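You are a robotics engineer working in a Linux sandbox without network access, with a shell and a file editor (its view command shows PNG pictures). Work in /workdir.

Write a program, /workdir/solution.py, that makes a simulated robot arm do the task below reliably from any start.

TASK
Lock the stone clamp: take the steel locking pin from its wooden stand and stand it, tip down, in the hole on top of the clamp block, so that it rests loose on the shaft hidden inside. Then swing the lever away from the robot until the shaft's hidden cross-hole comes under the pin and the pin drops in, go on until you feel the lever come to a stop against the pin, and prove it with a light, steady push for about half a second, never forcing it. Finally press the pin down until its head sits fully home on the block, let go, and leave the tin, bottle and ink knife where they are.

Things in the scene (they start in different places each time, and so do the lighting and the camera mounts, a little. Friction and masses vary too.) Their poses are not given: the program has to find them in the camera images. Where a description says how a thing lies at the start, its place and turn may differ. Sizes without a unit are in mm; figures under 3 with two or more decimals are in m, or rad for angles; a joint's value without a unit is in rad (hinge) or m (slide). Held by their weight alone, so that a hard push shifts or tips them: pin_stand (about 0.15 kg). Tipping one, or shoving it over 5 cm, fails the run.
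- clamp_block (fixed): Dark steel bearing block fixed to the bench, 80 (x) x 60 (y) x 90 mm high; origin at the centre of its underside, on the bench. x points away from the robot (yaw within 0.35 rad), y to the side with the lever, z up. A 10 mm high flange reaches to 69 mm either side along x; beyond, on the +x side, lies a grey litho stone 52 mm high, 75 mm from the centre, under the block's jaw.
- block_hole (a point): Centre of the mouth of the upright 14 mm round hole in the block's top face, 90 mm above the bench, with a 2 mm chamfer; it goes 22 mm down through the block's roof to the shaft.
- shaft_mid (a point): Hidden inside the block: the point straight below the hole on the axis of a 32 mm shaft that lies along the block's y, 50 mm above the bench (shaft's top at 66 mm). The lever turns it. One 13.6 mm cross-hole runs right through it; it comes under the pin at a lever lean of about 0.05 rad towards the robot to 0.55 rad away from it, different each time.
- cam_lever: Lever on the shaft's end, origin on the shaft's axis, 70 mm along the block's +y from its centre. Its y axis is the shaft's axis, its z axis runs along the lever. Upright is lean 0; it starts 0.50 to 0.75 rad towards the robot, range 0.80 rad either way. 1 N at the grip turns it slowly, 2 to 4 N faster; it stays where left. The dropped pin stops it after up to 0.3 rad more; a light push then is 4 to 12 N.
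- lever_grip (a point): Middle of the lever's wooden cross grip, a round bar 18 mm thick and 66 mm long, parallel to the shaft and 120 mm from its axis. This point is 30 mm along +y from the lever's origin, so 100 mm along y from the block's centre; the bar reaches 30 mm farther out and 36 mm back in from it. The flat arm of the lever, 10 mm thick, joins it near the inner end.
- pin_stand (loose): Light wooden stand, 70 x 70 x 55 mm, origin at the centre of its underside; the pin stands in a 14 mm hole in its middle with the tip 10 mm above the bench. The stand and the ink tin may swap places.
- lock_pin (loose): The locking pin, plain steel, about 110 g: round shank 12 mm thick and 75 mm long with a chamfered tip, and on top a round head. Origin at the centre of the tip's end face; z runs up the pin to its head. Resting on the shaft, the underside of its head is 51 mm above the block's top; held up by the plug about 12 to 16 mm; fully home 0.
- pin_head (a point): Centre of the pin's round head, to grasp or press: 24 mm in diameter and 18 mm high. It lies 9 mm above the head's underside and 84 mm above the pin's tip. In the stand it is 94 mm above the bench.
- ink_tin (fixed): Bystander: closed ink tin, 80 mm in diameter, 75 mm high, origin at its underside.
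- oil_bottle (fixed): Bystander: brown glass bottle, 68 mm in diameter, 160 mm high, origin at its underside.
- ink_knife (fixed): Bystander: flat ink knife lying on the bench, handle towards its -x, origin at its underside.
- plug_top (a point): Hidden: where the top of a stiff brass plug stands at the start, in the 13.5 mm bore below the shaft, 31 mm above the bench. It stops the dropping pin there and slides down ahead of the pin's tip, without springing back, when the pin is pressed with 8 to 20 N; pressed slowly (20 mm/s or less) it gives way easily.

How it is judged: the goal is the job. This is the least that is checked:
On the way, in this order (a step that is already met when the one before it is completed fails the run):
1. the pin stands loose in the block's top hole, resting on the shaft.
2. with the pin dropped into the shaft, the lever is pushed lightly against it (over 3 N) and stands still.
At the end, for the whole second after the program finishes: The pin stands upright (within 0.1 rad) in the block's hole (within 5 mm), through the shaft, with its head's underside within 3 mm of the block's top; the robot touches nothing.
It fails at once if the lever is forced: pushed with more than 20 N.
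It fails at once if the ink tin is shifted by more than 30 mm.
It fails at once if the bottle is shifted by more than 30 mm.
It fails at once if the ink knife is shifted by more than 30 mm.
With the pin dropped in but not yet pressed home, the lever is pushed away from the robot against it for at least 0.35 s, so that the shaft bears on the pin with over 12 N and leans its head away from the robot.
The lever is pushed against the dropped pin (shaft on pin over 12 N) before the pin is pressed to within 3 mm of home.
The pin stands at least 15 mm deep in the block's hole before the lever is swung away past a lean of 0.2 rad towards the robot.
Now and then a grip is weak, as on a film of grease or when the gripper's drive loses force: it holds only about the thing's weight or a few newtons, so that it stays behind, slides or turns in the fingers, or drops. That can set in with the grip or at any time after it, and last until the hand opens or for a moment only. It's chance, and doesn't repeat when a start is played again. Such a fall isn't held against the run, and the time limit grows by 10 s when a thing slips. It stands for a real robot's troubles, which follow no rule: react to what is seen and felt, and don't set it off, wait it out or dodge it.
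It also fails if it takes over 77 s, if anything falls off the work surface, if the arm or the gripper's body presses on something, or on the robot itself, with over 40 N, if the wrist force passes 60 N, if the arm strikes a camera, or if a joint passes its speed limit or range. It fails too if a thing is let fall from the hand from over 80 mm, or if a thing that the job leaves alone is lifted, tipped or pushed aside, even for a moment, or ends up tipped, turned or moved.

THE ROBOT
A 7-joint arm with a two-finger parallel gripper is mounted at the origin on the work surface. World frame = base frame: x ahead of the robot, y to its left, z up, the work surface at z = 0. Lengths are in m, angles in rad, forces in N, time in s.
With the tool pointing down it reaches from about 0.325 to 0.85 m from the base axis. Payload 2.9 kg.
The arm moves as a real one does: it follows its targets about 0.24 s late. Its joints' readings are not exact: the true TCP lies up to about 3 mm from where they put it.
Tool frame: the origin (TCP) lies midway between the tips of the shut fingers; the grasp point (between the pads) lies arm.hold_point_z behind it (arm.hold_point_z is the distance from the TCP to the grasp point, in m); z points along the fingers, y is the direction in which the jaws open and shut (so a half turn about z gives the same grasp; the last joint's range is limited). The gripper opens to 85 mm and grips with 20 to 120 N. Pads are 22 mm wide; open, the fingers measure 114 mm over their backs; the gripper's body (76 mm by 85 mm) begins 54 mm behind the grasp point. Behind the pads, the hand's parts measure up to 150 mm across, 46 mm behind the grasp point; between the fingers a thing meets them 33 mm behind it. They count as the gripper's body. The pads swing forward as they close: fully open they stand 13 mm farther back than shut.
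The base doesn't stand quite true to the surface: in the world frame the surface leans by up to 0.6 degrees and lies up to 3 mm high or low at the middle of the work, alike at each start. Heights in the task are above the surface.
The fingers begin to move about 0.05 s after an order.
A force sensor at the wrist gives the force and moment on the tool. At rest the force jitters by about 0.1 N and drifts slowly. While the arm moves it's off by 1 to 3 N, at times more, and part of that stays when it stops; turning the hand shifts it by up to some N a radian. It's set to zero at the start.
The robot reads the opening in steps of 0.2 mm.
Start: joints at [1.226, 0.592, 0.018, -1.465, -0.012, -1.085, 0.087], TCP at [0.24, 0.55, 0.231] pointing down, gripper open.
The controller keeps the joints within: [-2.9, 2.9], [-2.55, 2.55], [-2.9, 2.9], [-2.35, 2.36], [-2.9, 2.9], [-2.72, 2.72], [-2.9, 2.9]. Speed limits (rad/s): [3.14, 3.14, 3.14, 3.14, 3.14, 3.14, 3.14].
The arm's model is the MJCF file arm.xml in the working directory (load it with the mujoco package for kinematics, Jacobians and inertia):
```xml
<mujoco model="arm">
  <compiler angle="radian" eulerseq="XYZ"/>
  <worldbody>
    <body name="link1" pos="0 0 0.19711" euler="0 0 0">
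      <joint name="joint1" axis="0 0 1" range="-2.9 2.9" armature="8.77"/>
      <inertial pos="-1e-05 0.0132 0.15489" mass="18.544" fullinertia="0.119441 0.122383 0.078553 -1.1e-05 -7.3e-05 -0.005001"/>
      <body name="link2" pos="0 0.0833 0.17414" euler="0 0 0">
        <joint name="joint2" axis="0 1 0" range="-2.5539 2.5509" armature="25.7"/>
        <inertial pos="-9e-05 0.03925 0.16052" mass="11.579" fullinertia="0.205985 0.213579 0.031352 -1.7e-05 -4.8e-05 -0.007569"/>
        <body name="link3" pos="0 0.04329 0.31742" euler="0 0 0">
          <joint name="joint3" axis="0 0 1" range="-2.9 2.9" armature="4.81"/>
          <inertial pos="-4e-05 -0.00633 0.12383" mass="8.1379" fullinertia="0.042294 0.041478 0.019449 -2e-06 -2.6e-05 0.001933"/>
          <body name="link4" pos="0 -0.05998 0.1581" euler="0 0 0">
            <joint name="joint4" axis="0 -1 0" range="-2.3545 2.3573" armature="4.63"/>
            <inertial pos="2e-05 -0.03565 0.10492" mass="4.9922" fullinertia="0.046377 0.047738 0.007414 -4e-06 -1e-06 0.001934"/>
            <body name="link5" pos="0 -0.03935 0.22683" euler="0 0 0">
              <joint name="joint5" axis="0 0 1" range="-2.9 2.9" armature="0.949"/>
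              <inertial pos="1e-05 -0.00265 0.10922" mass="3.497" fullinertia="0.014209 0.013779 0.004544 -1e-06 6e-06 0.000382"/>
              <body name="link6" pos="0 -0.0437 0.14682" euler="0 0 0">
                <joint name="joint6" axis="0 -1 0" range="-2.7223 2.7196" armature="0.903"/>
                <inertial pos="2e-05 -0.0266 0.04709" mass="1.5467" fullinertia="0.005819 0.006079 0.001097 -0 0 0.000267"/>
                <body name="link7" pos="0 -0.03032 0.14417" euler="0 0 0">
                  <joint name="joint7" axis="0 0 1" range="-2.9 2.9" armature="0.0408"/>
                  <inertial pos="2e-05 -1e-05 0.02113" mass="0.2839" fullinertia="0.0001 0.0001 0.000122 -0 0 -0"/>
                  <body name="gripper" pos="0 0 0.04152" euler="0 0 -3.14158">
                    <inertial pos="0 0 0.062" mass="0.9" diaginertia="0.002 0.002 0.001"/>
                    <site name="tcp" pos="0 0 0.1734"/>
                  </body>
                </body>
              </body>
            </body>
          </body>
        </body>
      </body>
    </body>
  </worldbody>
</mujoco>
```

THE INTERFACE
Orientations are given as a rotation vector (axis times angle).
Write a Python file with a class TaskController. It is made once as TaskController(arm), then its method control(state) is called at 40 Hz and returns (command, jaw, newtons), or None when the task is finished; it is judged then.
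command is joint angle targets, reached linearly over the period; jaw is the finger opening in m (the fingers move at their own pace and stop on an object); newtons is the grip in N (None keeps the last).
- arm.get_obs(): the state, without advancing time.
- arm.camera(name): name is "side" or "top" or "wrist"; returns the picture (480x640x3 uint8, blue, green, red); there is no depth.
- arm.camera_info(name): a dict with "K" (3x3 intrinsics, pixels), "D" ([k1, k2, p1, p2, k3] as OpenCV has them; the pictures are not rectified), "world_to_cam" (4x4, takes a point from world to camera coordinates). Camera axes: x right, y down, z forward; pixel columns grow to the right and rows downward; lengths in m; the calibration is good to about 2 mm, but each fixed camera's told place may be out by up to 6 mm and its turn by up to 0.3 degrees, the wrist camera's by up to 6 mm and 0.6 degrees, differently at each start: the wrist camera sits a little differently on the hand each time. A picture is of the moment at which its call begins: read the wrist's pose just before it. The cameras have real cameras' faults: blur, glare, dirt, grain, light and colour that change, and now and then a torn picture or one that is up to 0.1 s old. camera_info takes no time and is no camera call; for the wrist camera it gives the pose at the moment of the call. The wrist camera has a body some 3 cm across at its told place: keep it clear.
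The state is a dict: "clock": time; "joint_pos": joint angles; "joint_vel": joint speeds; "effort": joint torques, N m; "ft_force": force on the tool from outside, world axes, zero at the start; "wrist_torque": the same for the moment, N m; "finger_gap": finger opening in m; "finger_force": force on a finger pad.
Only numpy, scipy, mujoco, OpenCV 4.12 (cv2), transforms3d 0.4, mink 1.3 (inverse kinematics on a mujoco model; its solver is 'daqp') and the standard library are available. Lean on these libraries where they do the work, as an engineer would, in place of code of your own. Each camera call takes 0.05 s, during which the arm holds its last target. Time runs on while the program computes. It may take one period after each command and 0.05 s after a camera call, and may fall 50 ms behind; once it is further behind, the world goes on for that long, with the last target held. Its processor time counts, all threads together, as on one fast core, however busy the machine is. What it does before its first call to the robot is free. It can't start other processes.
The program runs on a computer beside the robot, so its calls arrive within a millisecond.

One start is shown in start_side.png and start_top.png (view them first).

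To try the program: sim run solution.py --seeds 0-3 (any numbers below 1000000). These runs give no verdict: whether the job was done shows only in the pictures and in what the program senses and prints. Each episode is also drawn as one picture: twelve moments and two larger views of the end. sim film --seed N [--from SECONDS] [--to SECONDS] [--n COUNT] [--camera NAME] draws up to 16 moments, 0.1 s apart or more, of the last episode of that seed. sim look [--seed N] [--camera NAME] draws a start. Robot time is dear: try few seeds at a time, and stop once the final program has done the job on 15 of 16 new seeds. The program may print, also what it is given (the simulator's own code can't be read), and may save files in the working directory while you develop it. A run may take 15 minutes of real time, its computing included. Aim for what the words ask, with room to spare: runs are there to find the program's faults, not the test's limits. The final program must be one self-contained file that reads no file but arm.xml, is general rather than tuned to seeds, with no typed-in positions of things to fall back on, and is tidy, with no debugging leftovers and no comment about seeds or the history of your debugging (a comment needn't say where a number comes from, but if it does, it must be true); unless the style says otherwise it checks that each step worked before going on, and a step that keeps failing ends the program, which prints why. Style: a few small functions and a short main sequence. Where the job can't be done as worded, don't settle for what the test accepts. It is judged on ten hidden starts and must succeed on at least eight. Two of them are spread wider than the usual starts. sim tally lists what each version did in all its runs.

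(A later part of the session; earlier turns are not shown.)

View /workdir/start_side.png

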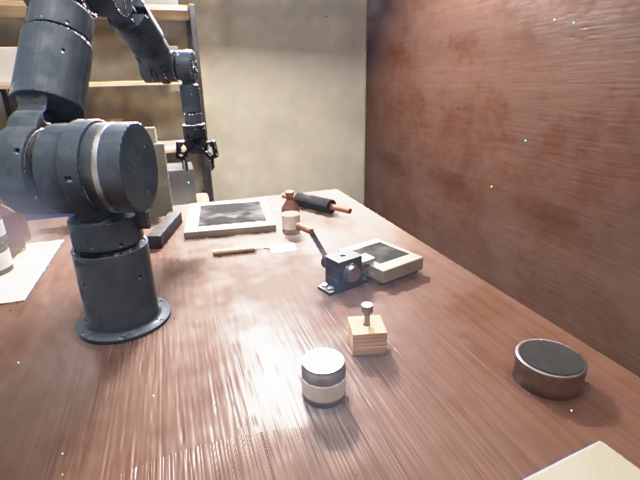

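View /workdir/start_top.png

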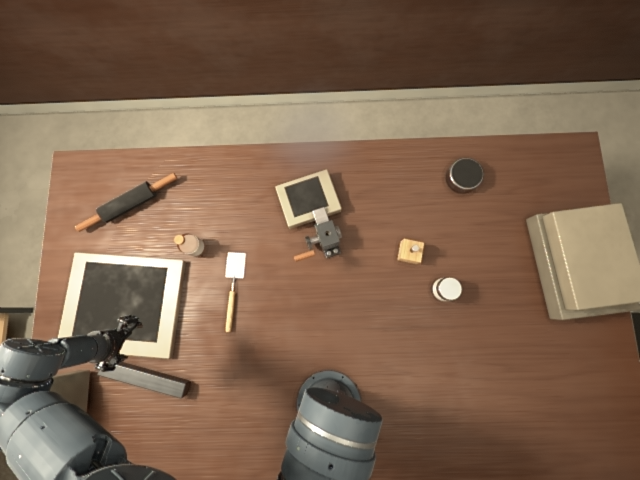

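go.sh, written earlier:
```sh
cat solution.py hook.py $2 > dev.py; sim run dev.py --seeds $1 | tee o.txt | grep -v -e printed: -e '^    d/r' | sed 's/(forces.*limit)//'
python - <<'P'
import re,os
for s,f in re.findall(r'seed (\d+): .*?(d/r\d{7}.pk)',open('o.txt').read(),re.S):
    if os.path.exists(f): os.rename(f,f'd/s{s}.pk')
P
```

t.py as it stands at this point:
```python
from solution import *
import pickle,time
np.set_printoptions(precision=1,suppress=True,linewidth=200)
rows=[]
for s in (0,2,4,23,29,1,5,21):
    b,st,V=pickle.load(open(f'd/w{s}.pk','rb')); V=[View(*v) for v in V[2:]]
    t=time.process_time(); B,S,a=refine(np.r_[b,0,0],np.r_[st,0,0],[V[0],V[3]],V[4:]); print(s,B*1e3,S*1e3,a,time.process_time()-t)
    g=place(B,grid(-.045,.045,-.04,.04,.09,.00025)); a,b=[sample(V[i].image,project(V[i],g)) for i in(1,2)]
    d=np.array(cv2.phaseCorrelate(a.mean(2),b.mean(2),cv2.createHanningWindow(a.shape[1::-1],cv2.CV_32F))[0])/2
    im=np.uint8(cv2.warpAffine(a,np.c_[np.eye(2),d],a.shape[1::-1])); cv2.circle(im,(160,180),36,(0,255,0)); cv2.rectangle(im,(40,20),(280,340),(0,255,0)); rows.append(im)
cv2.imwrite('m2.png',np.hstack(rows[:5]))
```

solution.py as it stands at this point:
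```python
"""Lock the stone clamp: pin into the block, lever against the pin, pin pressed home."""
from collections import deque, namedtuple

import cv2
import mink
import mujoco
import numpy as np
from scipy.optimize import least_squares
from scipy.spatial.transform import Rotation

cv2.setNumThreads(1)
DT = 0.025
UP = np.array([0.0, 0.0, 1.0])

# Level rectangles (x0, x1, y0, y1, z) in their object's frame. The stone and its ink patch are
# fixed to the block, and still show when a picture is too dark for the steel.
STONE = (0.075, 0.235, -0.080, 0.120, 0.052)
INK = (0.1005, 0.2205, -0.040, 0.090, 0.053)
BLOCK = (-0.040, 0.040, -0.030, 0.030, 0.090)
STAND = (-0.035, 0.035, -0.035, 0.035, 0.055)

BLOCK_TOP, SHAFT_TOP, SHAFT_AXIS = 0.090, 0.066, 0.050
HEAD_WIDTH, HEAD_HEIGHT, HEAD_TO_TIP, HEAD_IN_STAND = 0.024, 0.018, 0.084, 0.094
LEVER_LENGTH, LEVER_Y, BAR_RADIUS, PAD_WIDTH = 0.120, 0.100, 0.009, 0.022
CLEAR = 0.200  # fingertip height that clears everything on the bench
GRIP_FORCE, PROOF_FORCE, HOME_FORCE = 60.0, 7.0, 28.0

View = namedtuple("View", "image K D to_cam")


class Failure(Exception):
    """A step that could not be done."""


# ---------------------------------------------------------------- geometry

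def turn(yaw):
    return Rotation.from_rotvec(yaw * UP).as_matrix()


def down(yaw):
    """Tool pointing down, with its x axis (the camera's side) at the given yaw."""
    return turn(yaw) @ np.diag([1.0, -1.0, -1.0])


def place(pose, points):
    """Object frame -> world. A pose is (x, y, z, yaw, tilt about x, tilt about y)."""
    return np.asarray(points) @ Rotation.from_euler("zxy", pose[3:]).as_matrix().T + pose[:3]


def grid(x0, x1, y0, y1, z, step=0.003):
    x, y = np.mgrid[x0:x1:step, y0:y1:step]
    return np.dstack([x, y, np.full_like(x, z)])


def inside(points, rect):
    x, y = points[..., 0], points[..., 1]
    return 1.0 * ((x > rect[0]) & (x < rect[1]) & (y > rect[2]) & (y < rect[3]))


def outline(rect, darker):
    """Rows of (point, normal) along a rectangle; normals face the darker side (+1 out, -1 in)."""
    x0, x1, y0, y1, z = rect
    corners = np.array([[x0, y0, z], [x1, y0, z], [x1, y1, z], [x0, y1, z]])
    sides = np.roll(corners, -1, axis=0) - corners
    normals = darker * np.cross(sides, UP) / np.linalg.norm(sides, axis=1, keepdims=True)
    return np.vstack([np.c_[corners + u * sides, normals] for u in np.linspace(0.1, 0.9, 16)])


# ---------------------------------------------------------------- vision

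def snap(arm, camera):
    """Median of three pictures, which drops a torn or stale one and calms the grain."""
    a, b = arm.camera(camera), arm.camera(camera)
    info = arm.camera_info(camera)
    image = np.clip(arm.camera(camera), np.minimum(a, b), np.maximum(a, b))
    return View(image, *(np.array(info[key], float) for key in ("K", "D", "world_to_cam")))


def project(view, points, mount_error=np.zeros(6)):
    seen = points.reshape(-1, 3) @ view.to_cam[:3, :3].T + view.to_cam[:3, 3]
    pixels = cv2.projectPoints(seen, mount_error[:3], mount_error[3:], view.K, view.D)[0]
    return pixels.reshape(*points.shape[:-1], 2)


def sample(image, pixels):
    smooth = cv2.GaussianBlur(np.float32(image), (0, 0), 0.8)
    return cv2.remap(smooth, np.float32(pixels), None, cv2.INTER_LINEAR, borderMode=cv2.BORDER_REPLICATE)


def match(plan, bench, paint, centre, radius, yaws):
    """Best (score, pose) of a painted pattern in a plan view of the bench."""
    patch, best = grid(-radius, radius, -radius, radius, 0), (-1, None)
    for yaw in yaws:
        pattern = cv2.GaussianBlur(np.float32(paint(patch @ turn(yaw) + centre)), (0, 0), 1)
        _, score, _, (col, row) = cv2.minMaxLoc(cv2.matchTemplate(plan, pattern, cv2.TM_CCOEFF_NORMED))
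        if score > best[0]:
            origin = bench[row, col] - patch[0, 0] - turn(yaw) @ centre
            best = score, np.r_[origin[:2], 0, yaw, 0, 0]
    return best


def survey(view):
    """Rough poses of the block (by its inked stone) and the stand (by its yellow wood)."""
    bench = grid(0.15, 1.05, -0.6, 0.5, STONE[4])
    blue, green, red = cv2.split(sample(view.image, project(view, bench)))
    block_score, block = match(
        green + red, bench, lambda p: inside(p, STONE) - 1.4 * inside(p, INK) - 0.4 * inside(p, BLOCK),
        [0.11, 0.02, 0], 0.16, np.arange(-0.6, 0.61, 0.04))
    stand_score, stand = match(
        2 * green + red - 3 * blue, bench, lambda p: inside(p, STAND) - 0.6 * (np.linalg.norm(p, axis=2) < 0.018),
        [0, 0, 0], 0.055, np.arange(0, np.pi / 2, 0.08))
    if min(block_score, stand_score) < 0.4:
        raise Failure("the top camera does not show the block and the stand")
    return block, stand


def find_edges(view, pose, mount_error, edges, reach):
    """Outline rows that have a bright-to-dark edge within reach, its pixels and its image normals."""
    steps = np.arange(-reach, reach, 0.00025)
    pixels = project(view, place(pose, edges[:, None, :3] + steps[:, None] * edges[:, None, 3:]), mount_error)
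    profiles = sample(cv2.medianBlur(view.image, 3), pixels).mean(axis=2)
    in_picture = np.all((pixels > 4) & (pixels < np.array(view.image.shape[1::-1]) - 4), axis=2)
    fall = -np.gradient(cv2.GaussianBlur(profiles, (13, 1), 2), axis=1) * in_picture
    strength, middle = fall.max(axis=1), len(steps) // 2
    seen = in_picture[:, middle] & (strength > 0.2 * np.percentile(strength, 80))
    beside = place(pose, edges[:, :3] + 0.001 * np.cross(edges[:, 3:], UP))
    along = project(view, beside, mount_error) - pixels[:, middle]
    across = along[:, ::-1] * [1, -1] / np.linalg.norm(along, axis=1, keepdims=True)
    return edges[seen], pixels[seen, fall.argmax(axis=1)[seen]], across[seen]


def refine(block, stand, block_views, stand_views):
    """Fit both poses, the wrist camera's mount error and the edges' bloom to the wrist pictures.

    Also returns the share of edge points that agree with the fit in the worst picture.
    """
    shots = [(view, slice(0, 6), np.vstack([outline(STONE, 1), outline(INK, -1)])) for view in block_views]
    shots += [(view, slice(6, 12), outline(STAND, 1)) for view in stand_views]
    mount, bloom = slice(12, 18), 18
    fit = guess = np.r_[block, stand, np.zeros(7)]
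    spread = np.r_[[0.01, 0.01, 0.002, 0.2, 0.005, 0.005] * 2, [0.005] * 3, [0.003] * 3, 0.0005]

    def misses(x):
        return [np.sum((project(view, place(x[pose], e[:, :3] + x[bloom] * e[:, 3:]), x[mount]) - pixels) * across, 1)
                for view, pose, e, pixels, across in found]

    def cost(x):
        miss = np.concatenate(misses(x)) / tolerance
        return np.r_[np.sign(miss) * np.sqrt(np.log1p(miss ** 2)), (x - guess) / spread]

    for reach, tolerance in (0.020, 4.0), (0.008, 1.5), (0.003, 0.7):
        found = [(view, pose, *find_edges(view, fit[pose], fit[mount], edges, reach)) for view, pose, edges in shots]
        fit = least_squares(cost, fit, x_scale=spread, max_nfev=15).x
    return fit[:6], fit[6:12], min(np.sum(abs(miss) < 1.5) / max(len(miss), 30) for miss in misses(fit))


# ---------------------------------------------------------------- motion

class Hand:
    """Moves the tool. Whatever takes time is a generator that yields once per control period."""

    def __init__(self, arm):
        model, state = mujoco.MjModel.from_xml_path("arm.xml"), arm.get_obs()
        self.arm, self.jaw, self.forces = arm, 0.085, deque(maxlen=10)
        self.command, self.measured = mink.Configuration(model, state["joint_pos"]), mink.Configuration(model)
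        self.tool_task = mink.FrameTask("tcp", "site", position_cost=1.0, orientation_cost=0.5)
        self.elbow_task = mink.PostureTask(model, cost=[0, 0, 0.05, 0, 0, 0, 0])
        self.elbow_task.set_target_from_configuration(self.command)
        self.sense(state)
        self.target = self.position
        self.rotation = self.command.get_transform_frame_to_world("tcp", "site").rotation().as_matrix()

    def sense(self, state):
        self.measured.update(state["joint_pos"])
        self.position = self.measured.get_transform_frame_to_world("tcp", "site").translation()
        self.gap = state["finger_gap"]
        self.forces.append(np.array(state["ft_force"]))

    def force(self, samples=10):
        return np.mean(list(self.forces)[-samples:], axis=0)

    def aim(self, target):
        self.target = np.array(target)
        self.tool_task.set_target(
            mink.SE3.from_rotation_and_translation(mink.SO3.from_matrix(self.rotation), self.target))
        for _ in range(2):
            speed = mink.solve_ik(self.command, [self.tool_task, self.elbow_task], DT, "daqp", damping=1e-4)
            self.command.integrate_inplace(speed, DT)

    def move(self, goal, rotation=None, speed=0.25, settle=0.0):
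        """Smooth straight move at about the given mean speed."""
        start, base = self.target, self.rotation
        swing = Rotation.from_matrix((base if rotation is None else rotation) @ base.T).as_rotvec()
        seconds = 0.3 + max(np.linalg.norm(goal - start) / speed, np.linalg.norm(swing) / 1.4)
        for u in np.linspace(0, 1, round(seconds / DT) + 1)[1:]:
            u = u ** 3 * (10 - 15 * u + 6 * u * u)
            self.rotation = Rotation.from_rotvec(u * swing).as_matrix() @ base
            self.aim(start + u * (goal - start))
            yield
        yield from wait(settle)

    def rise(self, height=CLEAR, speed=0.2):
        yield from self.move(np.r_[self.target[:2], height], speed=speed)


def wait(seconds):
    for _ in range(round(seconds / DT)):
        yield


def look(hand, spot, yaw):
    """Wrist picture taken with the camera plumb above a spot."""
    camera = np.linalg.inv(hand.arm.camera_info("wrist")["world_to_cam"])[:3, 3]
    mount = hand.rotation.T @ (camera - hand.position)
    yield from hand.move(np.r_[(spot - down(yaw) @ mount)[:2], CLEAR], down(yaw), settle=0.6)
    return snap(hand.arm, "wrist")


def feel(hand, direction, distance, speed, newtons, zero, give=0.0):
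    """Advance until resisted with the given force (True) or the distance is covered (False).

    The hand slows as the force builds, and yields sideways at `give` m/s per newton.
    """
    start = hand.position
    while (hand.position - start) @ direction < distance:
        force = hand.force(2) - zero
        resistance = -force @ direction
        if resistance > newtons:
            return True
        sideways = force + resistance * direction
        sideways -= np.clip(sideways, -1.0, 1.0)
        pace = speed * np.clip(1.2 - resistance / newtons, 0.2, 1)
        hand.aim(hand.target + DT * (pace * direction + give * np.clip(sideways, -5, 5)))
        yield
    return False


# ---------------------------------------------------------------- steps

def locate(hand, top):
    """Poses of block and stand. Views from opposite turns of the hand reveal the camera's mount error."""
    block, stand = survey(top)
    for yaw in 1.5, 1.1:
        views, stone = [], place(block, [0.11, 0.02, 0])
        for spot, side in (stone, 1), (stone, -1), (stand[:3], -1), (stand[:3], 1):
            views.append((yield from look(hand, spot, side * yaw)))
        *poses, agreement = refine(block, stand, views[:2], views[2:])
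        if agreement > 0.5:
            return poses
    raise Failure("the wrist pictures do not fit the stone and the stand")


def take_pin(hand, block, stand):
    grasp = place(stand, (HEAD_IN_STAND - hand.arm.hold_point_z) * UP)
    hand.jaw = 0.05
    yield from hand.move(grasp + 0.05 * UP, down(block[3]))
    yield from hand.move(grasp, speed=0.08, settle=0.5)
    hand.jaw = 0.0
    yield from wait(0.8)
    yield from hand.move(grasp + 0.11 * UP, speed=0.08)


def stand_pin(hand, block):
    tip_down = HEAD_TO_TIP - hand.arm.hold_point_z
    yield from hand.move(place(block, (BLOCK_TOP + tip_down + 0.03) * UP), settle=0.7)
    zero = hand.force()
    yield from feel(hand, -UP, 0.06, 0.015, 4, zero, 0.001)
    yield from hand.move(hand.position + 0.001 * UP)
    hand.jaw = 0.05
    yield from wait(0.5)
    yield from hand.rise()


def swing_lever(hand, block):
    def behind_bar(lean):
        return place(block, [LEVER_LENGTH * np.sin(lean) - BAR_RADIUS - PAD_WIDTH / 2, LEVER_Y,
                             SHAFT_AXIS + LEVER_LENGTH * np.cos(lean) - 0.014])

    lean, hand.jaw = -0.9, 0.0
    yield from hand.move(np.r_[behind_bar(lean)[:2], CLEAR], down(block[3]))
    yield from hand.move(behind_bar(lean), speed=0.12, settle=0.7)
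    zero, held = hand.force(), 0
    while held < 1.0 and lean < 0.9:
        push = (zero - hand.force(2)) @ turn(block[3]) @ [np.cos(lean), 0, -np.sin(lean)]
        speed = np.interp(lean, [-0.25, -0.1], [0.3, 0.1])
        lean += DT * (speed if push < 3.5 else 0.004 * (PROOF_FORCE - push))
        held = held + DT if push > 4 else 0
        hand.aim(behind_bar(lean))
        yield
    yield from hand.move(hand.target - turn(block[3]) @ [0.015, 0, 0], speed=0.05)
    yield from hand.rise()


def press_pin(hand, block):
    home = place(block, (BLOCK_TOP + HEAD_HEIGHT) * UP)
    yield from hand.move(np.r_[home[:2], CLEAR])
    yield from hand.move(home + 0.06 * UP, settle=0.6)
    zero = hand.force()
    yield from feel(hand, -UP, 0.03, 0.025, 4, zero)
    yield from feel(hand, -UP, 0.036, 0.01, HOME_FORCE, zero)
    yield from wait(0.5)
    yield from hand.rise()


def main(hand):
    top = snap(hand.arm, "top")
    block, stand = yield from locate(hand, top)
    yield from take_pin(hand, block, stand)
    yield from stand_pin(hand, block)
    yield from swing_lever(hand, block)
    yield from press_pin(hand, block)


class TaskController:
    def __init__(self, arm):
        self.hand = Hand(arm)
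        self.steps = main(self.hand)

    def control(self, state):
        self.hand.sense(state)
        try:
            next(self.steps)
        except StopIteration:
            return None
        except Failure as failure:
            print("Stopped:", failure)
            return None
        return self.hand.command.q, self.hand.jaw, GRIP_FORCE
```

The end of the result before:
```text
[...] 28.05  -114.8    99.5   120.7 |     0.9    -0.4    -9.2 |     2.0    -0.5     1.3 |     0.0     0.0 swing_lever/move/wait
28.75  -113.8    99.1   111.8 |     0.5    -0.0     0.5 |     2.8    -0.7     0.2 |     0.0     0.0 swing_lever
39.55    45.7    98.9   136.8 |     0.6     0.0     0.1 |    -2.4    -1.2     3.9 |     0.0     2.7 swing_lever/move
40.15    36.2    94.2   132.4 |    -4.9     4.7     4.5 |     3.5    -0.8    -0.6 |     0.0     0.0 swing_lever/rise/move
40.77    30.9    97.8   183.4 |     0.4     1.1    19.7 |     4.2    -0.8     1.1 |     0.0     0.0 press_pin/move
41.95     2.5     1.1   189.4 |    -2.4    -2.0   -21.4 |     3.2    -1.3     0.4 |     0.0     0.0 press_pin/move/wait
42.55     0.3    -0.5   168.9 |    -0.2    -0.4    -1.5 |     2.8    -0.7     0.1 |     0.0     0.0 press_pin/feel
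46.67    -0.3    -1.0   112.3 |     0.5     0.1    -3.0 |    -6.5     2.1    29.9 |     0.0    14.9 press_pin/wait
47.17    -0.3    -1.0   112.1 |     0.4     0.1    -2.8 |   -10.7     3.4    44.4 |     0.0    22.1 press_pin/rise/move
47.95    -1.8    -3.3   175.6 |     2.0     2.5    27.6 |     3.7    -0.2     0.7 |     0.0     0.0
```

```bash
cd /workdir; python - <<'E'
s=open('solution.py').read()
s=s.replace("STONE = (0.075, 0.235, -0.080, 0.120, 0.052)","STONE = (0.0755, 0.2345, -0.0792, 0.1192, 0.052)")
s=s.replace('''    shots = [(view, slice(0, 6), np.vstack([outline(STONE, 1), outline(INK, -1)])) for view in block_views]
    shots += [(view, slice(6, 12), outline(STAND, 1)) for view in stand_views]
    mount, bloom = slice(12, 18), 18
    fit = guess = np.r_[block, stand, np.zeros(7)]
    spread = np.r_[[0.01, 0.01, 0.002, 0.2, 0.005, 0.005] * 2, [0.005] * 3, [0.003] * 3, 0.0005]

    def misses(x):
        return [np.sum((project(view, place(x[pose], e[:, :3] + x[bloom] * e[:, 3:]), x[mount]) - pixels) * across, 1)
                for view, pose, e, pixels, across in found]
''','''    shots = [(view, slice(0, 6), np.vstack([outline(STONE, 1), outline(INK, -1)])) for view in block_views]
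    shots += [(view, slice(7, 13), outline(STAND, 1)) for view in stand_views]
    fit = guess = np.r_[block, 0, stand, 0, np.zeros(6)]  # each pose is followed by its bloom
    spread = np.r_[[0.01, 0.01, 0.001, 0.2, 0.005, 0.005, 0.0005] * 2, [0.005] * 3, [0.003] * 3]
    mount = slice(14, 20)

    def misses(x):
        for view, pose, edges, pixels, across in found:
            points = place(x[pose], edges[:, :3] + x[pose.stop] * edges[:, 3:])
            yield np.sum((project(view, points, x[mount]) - pixels) * across, axis=1)
''').replace("np.concatenate(misses(x))","np.concatenate([*misses(x)])")
s=s.replace('''        if resistance > newtons:
            return True
''','''        if resistance > newtons:
            touched = hand.position
            hand.aim(hand.target + direction * ((touched - hand.target) @ direction - 0.001))
            return touched
''').replace('''        yield
    return False
''','''        yield
    return None
''').replace("Advance until resisted with the given force (True) or the distance is covered (False).","Advance until resisted with the given force, ease off and return where; None if never resisted.")
a=s.index("def take_pin"); b=s.index("class TaskController")
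s=s[:a]+'''def holding(hand):
    return abs(hand.gap - HEAD_WIDTH) < 0.006


def take_pin(hand, block, stand):
    """Grip the pin's head and draw it out of the stand. True if it came along."""
    grasp = place(stand, (HEAD_IN_STAND - hand.arm.hold_point_z) * UP)
    hand.jaw = 0.05
    yield from hand.move(grasp + 0.05 * UP, down(block[3]))
    yield from hand.move(grasp, speed=0.08, settle=0.4)
    hand.jaw = 0.0
    yield from wait(0.5)
    yield from hand.move(grasp + 0.11 * UP, speed=0.08)
    return holding(hand)


def stand_pin(hand, block):
    """Lower the held pin through the hole onto the shaft and let go. False if it slips away."""
    mouth = place(block, BLOCK_TOP * UP) + (HEAD_TO_TIP - hand.arm.hold_point_z) * UP
    yield from hand.move(mouth + 0.03 * UP, settle=0.6)
    if not holding(hand):
        return False
    zero = hand.force()
    touched = yield from feel(hand, -UP, 0.062, 0.015, 4, zero, give=0.001)
    print("depth", None if touched is None else mouth[2] - touched[2], hand.gap)
    if not holding(hand):
        return False
    yield from wait(0.3)
    hand.jaw = 0.05
    yield from wait(0.4)
    yield from hand.rise()
    return True


def swing_lever(hand, block):
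    """Push the grip along its arc with the shut fingers until the pin stops it, then prove the stop."""
    def behind_bar(lean):
        return place(block, [LEVER_LENGTH * np.sin(lean) - BAR_RADIUS - PAD_WIDTH / 2, LEVER_Y,
                             SHAFT_AXIS + LEVER_LENGTH * np.cos(lean) - 0.014])

    lean, hand.jaw = -0.87, 0.0
    yield from hand.move(np.r_[behind_bar(lean)[:2], CLEAR], down(block[3]))
    yield from hand.move(behind_bar(lean), speed=0.12, settle=0.7)
    zero, proved = hand.force(), 0.0
    while proved < 0.5:
        push = (zero - hand.force(2)) @ turn(block[3]) @ [np.cos(lean), 0, -np.sin(lean)]
        free_speed = np.interp(lean, [-0.25, -0.1], [0.25, 0.1])
        lean += DT * (free_speed if push < 4.5 else 0.005 * (PROOF_FORCE - push))
        proved = proved + DT if abs(push - PROOF_FORCE) < 1.5 else 0.0
        if lean > 0.9:
            raise Failure("the lever never came to a stop")
        hand.aim(behind_bar(lean))
        yield
    print("lean", lean)
    yield from hand.move(hand.target - turn(block[3]) @ [0.012, 0, 0], speed=0.1, settle=0.2)
    yield from hand.rise()


def press_pin(hand, block):
    """Press the dropped pin to its hard stop, and compare its height with the block's top by touch."""
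    home = place(block, (BLOCK_TOP + HEAD_HEIGHT) * UP)
    yield from hand.move(np.r_[home[:2], CLEAR])
    yield from hand.move(home + 0.06 * UP, settle=0.6)
    zero = hand.force()
    if (yield from feel(hand, -UP, 0.03, 0.025, 6, zero)) is not None:
        raise Failure("the pin has not dropped into the shaft")
    head = yield from feel(hand, -UP, 0.04, 0.012, HOME_FORCE, zero, give=0.0003)
    yield from hand.rise(home[2] + 0.01)
    yield from hand.move(place(block, [-0.03, 0, BLOCK_TOP + HEAD_HEIGHT + 0.01]), settle=0.2)
    top = yield from feel(hand, -UP, 0.036, 0.015, 5, zero)
    print("home", head[2] - home[2], head[2] - top[2] - HEAD_HEIGHT)
    yield from hand.rise()


def main(hand):
    top = snap(hand.arm, "top")
    block, stand = yield from locate(hand, top)
    if not ((yield from take_pin(hand, block, stand)) and (yield from stand_pin(hand, block))):
        yield from hand.rise()
        yield from hand.move(np.array([.2379,.5472,.2289]), down(1.16), settle=.5)
        snap(hand.arm, "top"); snap(hand.arm, "side")
        raise Failure("lost")
    yield from swing_lever(hand, block)
    yield from press_pin(hand, block)


'''+s[b:]
open('solution.py','w').write(s)
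E
python t.py; bash go.sh 1,6,7,8,9,11,12,14,22,28
```

```text
0 [ 566.6  124.5    0.1 -333.2    9.3    0.9] [   0.1  666.2 -253.4    0.1  122.     0. ] 0.9354838709677419 0.20346662800000015
2 [ 568.1  121.8   -0.3 -287.3   10.6    1.8] [  -0.3  637.  -295.8    0.2 1131.4   -0.1] 0.9368421052631579 0.2327064889999999
4 [ 533.8  158.    -0.5 -285.3    9.6    3.5] [  -0.1  659.5 -173.5    0.1 1482.1    0.5] 0.9361702127659575 0.2762511459999999
23 [ 573.1  127.8    0.1 -270.1    9.3    3. ] [   0.2  619.7 -346.8    0.4  934.8    1.1] 0.9387755102040817 0.2855460879999998
29 [ 546.2  166.     0.2 -154.4   10.3    1.7] [  -0.2  608.6 -238.6    0.2 1188.8    0.1] 0.9387755102040817 0.24776228999999983
1 [588.6 199.1   0.1 316.9   2.7  -7.1] [  -1.   522.  -275.8   -0.2  107.    -1.3] 0.896551724137931 0.2995906049999997
5 [ 510.6   43.8   -0.3 -153.4   10.1   -1.3] [  -0.8  325.2 -277.5   -0.1  913.6    0.6] 0.9024390243902439 0.34671220999999974
21 [ 592.7   37.2    0.  -284.3   10.5   -1.4] [  -1.1  397.5 -194.4   -0.1 1212.9   -0.1] 0.9107142857142857 0.3262795450000002
seed 1: stopped at 16.12 s: the force at the wrist passed 60 N (16.12 s, 0.29 s of it while the program computed)
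  peaks : {'wrist_N': 105.45, 'joint_speed': 0.77}
    fit [ 5.888e+02  1.989e+02  2.000e-01  3.166e+02  3.000e+00 -5.600e+00] [  -0.8  522.  -275.9] 0.89
seed 6: stopped at 15.88 s: the force at the wrist passed 60 N (15.88 s, 0.26 s of it while the program computed)
  peaks : {'wrist_N': 81.78, 'joint_speed': 0.89}
    fit [ 5.529e+02  4.780e+01  3.000e-01 -8.300e+01  1.040e+01  3.400e+00] [-2.000e-01  4.476e+02 -2.852e+02] 0.93
seed 7: stopped at 16.07 s: the force at the wrist passed 60 N (16.07 s, 0.25 s of it while the program computed)
  peaks : {'wrist_N': 65.1, 'joint_speed': 0.87}
    fit [ 615.8   21.6   -0.  -183.1   11.3    2.2] [-3.000e-01  5.633e+02 -4.007e+02] 0.94
seed 8: stopped at 16.03 s: joint 5 passed its speed limit (16.03 s, 0.25 s of it while the program computed)
  peaks : {'wrist_N': 1.38, 'joint_speed': 1.12}
    fit [6.015e+02 1.913e+02 1.000e-01 1.996e+02 9.400e+00 5.400e+00] [-3.000e-01  4.191e+02 -3.656e+02] 0.93
seed 9: stopped at 15.38 s: joint 7 passed its speed limit (15.38 s, 0.26 s of it while the program computed)
  peaks : {'wrist_N': 1.8, 'joint_speed': 1.1}
    fit [ 4.981e+02 -3.310e+01 -1.000e-01  1.967e+02  1.070e+01 -2.000e+00] [-1.000e-01  4.717e+02 -1.808e+02] 0.99
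seed 11: stopped at 15.47 s: joint 5 passed its speed limit (15.47 s, 0.23 s of it while the program computed)
  peaks : {'wrist_N': 1.51, 'joint_speed': 1.14}
    fit [ 5.212e+02 -3.040e+01 -4.000e-01 -3.279e+02  1.100e+01  1.800e+00] [-1.000e-01  3.961e+02 -3.512e+02] 0.94
seed 12: stopped at 15.77 s: joint 7 passed its speed limit (15.77 s, 0.26 s of it while the program computed)
  peaks : {'wrist_N': 29.53, 'joint_speed': 1.35}
    fit [ 4.574e+02  1.623e+02  3.000e-01 -2.264e+02  1.080e+01 -4.900e+00] [  -0.7  665.8 -196.4] 0.81
seed 14: stopped at 16.37 s: the force at the wrist passed 60 N (16.37 s, 0.23 s of it while the program computed)
  peaks : {'wrist_N': 61.03, 'joint_speed': 0.92}
    fit [ 6.847e+02  3.100e+00 -2.000e-01  2.532e+02  7.600e+00 -0.000e+00] [-2.000e-01  5.338e+02 -1.546e+02] 0.99
seed 22: stopped at 16.16 s: joint 5 passed its speed limit (16.16 s, 0.28 s of it while the program computed)
  peaks : {'wrist_N': 1.54, 'joint_speed': 1.11}
    fit [ 6.372e+02  7.820e+01  2.000e-01  1.151e+02  1.000e+00 -2.300e+00] [  -2.1  443.1 -341.6] 0.73
seed 28: stopped at 16.09 s: the force at the wrist passed 60 N (16.09 s, 0.23 s of it while the program computed)
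  peaks : {'wrist_N': 91.81, 'joint_speed': 0.84}
    fit [ 5.775e+02  1.973e+02 -1.000e-01 -3.264e+02  1.150e+01  2.800e+00] [-4.000e-01  5.135e+02 -3.065e+02] 0.93
seed 1 drawn, picture: /workdir/pics/film_26_1.png
seed 6 drawn, picture: /workdir/pics/film_26_6.png
seed 7 drawn, picture: /workdir/pics/film_26_7.png
seed 8 drawn, picture: /workdir/pics/film_26_8.png
seed 9 drawn, picture: /workdir/pics/film_26_9.png
seed 11 drawn, picture: /workdir/pics/film_26_11.png
seed 12 drawn, picture: /workdir/pics/film_26_12.png
seed 14 drawn, picture: /workdir/pics/film_26_14.png
seed 22 drawn, picture: /workdir/pics/film_26_22.png
seed 28 drawn, picture: /workdir/pics/film_26_28.png
10 run
```

```bash
cd /workdir; python - <<'E'
s=open('solution.py').read()
s=s.replace("return fit[:6], fit[6:12],","return fit[:6], fit[7:13],")
s=s.replace("        if agreement > 0.5:\n","        if agreement > 0.5 and np.abs(np.subtract(poses, [block, stand])[:, :3]).max() < 0.03:\n")
s=s.replace('''        for _ in range(2):
            speed = mink.solve_ik(self.command, [self.tool_task, self.elbow_task], DT, "daqp", damping=1e-4)
            self.command.integrate_inplace(speed, DT)
''','''        speed = mink.solve_ik(self.command, [self.tool_task, self.elbow_task], DT, "daqp", 1e-4, limits=self.limits)
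        self.command.integrate_inplace(speed, DT)
''').replace('''        self.sense(state)
        self.target =''','''        self.limits = [mink.ConfigurationLimit(model, min_distance_from_limits=0.05),
                       mink.VelocityLimit(model, {model.joint(i).name: 2.6 for i in range(model.njnt)})]
        self.sense(state)
        self.target =''')
open('solution.py','w').write(s)
E
grep -n "fit\[7:13\]\|limits" solution.py; sed -i 's/^import pickle$/import pickle; np.set_printoptions(suppress=True)/' hook.py; python t.py
```

```text
156:    return fit[:6], fit[7:13], min(np.sum(abs(miss) < 1.5) / max(len(miss), 30) for miss in misses(fit))
171:        self.limits = [mink.ConfigurationLimit(model, min_distance_from_limits=0.05),
190:        speed = mink.solve_ik(self.command, [self.tool_task, self.elbow_task], DT, "daqp", 1e-4, limits=self.limits)
0 [ 566.6  124.5    0.1 -333.2    9.3    0.9] [ 666.2 -253.4    0.1  122.     0.    -0. ] 0.9354838709677419 0.197373016
2 [ 568.1  121.8   -0.3 -287.3   10.6    1.8] [ 637.  -295.8    0.2 1131.4   -0.1    0.2] 0.9368421052631579 0.33474614
4 [ 533.8  158.    -0.5 -285.3    9.6    3.5] [ 659.5 -173.5    0.1 1482.1    0.5    0.8] 0.9361702127659575 0.32204745300000015
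23 [ 573.1  127.8    0.1 -270.1    9.3    3. ] [ 619.7 -346.8    0.4  934.8    1.1    0.4] 0.9387755102040817 0.310314639
29 [ 546.2  166.     0.2 -154.4   10.3    1.7] [ 608.6 -238.6    0.2 1188.8    0.1    0.4] 0.9387755102040817 0.293723274
1 [588.6 199.1   0.1 316.9   2.7  -7.1] [ 522.  -275.8   -0.2  107.    -1.3    0.1] 0.896551724137931 0.324870883
5 [ 510.6   43.8   -0.3 -153.4   10.1   -1.3] [ 325.2 -277.5   -0.1  913.6    0.6   -0.1] 0.9024390243902439 0.39380281300000064
21 [ 592.7   37.2    0.  -284.3   10.5   -1.4] [ 397.5 -194.4   -0.1 1212.9   -0.1    0.5] 0.9107142857142857 0.395762854
```

```bash
cd /workdir; bash go.sh 1,14,22,28
```

```text
seed 1: ran (49.48 s, 0.3 s of it while the program computed)
  peaks : {'wrist_N': 34.98, 'joint_speed': 0.77}
    fit [588.6 198.8   0.3 315.9   1.3  -5.8] [ 522.  -275.9   -0.3] 0.71
    depth 0.0212975537702354 0.022836000000000002
    lean 0.40420310571018714
    home 0.0019060917695058327 0.00016542294054013376
seed 14: ran (50.67 s, 0.27 s of it while the program computed)
  peaks : {'wrist_N': 31.99, 'joint_speed': 0.78}
    fit [684.8   3.1  -0.2 253.3   7.   -0.9] [ 533.8 -154.6    0.2] 0.99
    depth 0.01623442809870379 0.021798
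    lean 0.636396233043889
    home 0.001386145234452671 0.0001842763200261173
seed 22: ran (48.6 s, 0.3 s of it while the program computed)
  peaks : {'wrist_N': 34.1, 'joint_speed': 0.77}
    fit [637.1  78.    0.2 116.9  -0.8  -1.6] [ 443.1 -341.6   -0.3] 0.87
    depth 0.02125704964716124 0.022144
    lean 0.23850946834111292
    home 0.0013898243481898914 0.00017412885736516406
seed 28: ran (24.96 s, 0.28 s of it while the program computed)
  peaks : {'wrist_N': 3.2, 'joint_speed': 0.77}
    fit [ 577.5  197.3   -0.1 -326.4   12.1    2. ] [ 513.6 -306.5   -0.1] 0.93
    Stopped: lost
seed 1 drawn, picture: /workdir/pics/film_30_1.png
seed 14 drawn, picture: /workdir/pics/film_30_14.png
seed 22 drawn, picture: /workdir/pics/film_30_22.png
seed 28 drawn, picture: /workdir/pics/film_30_28.png
4 run
```

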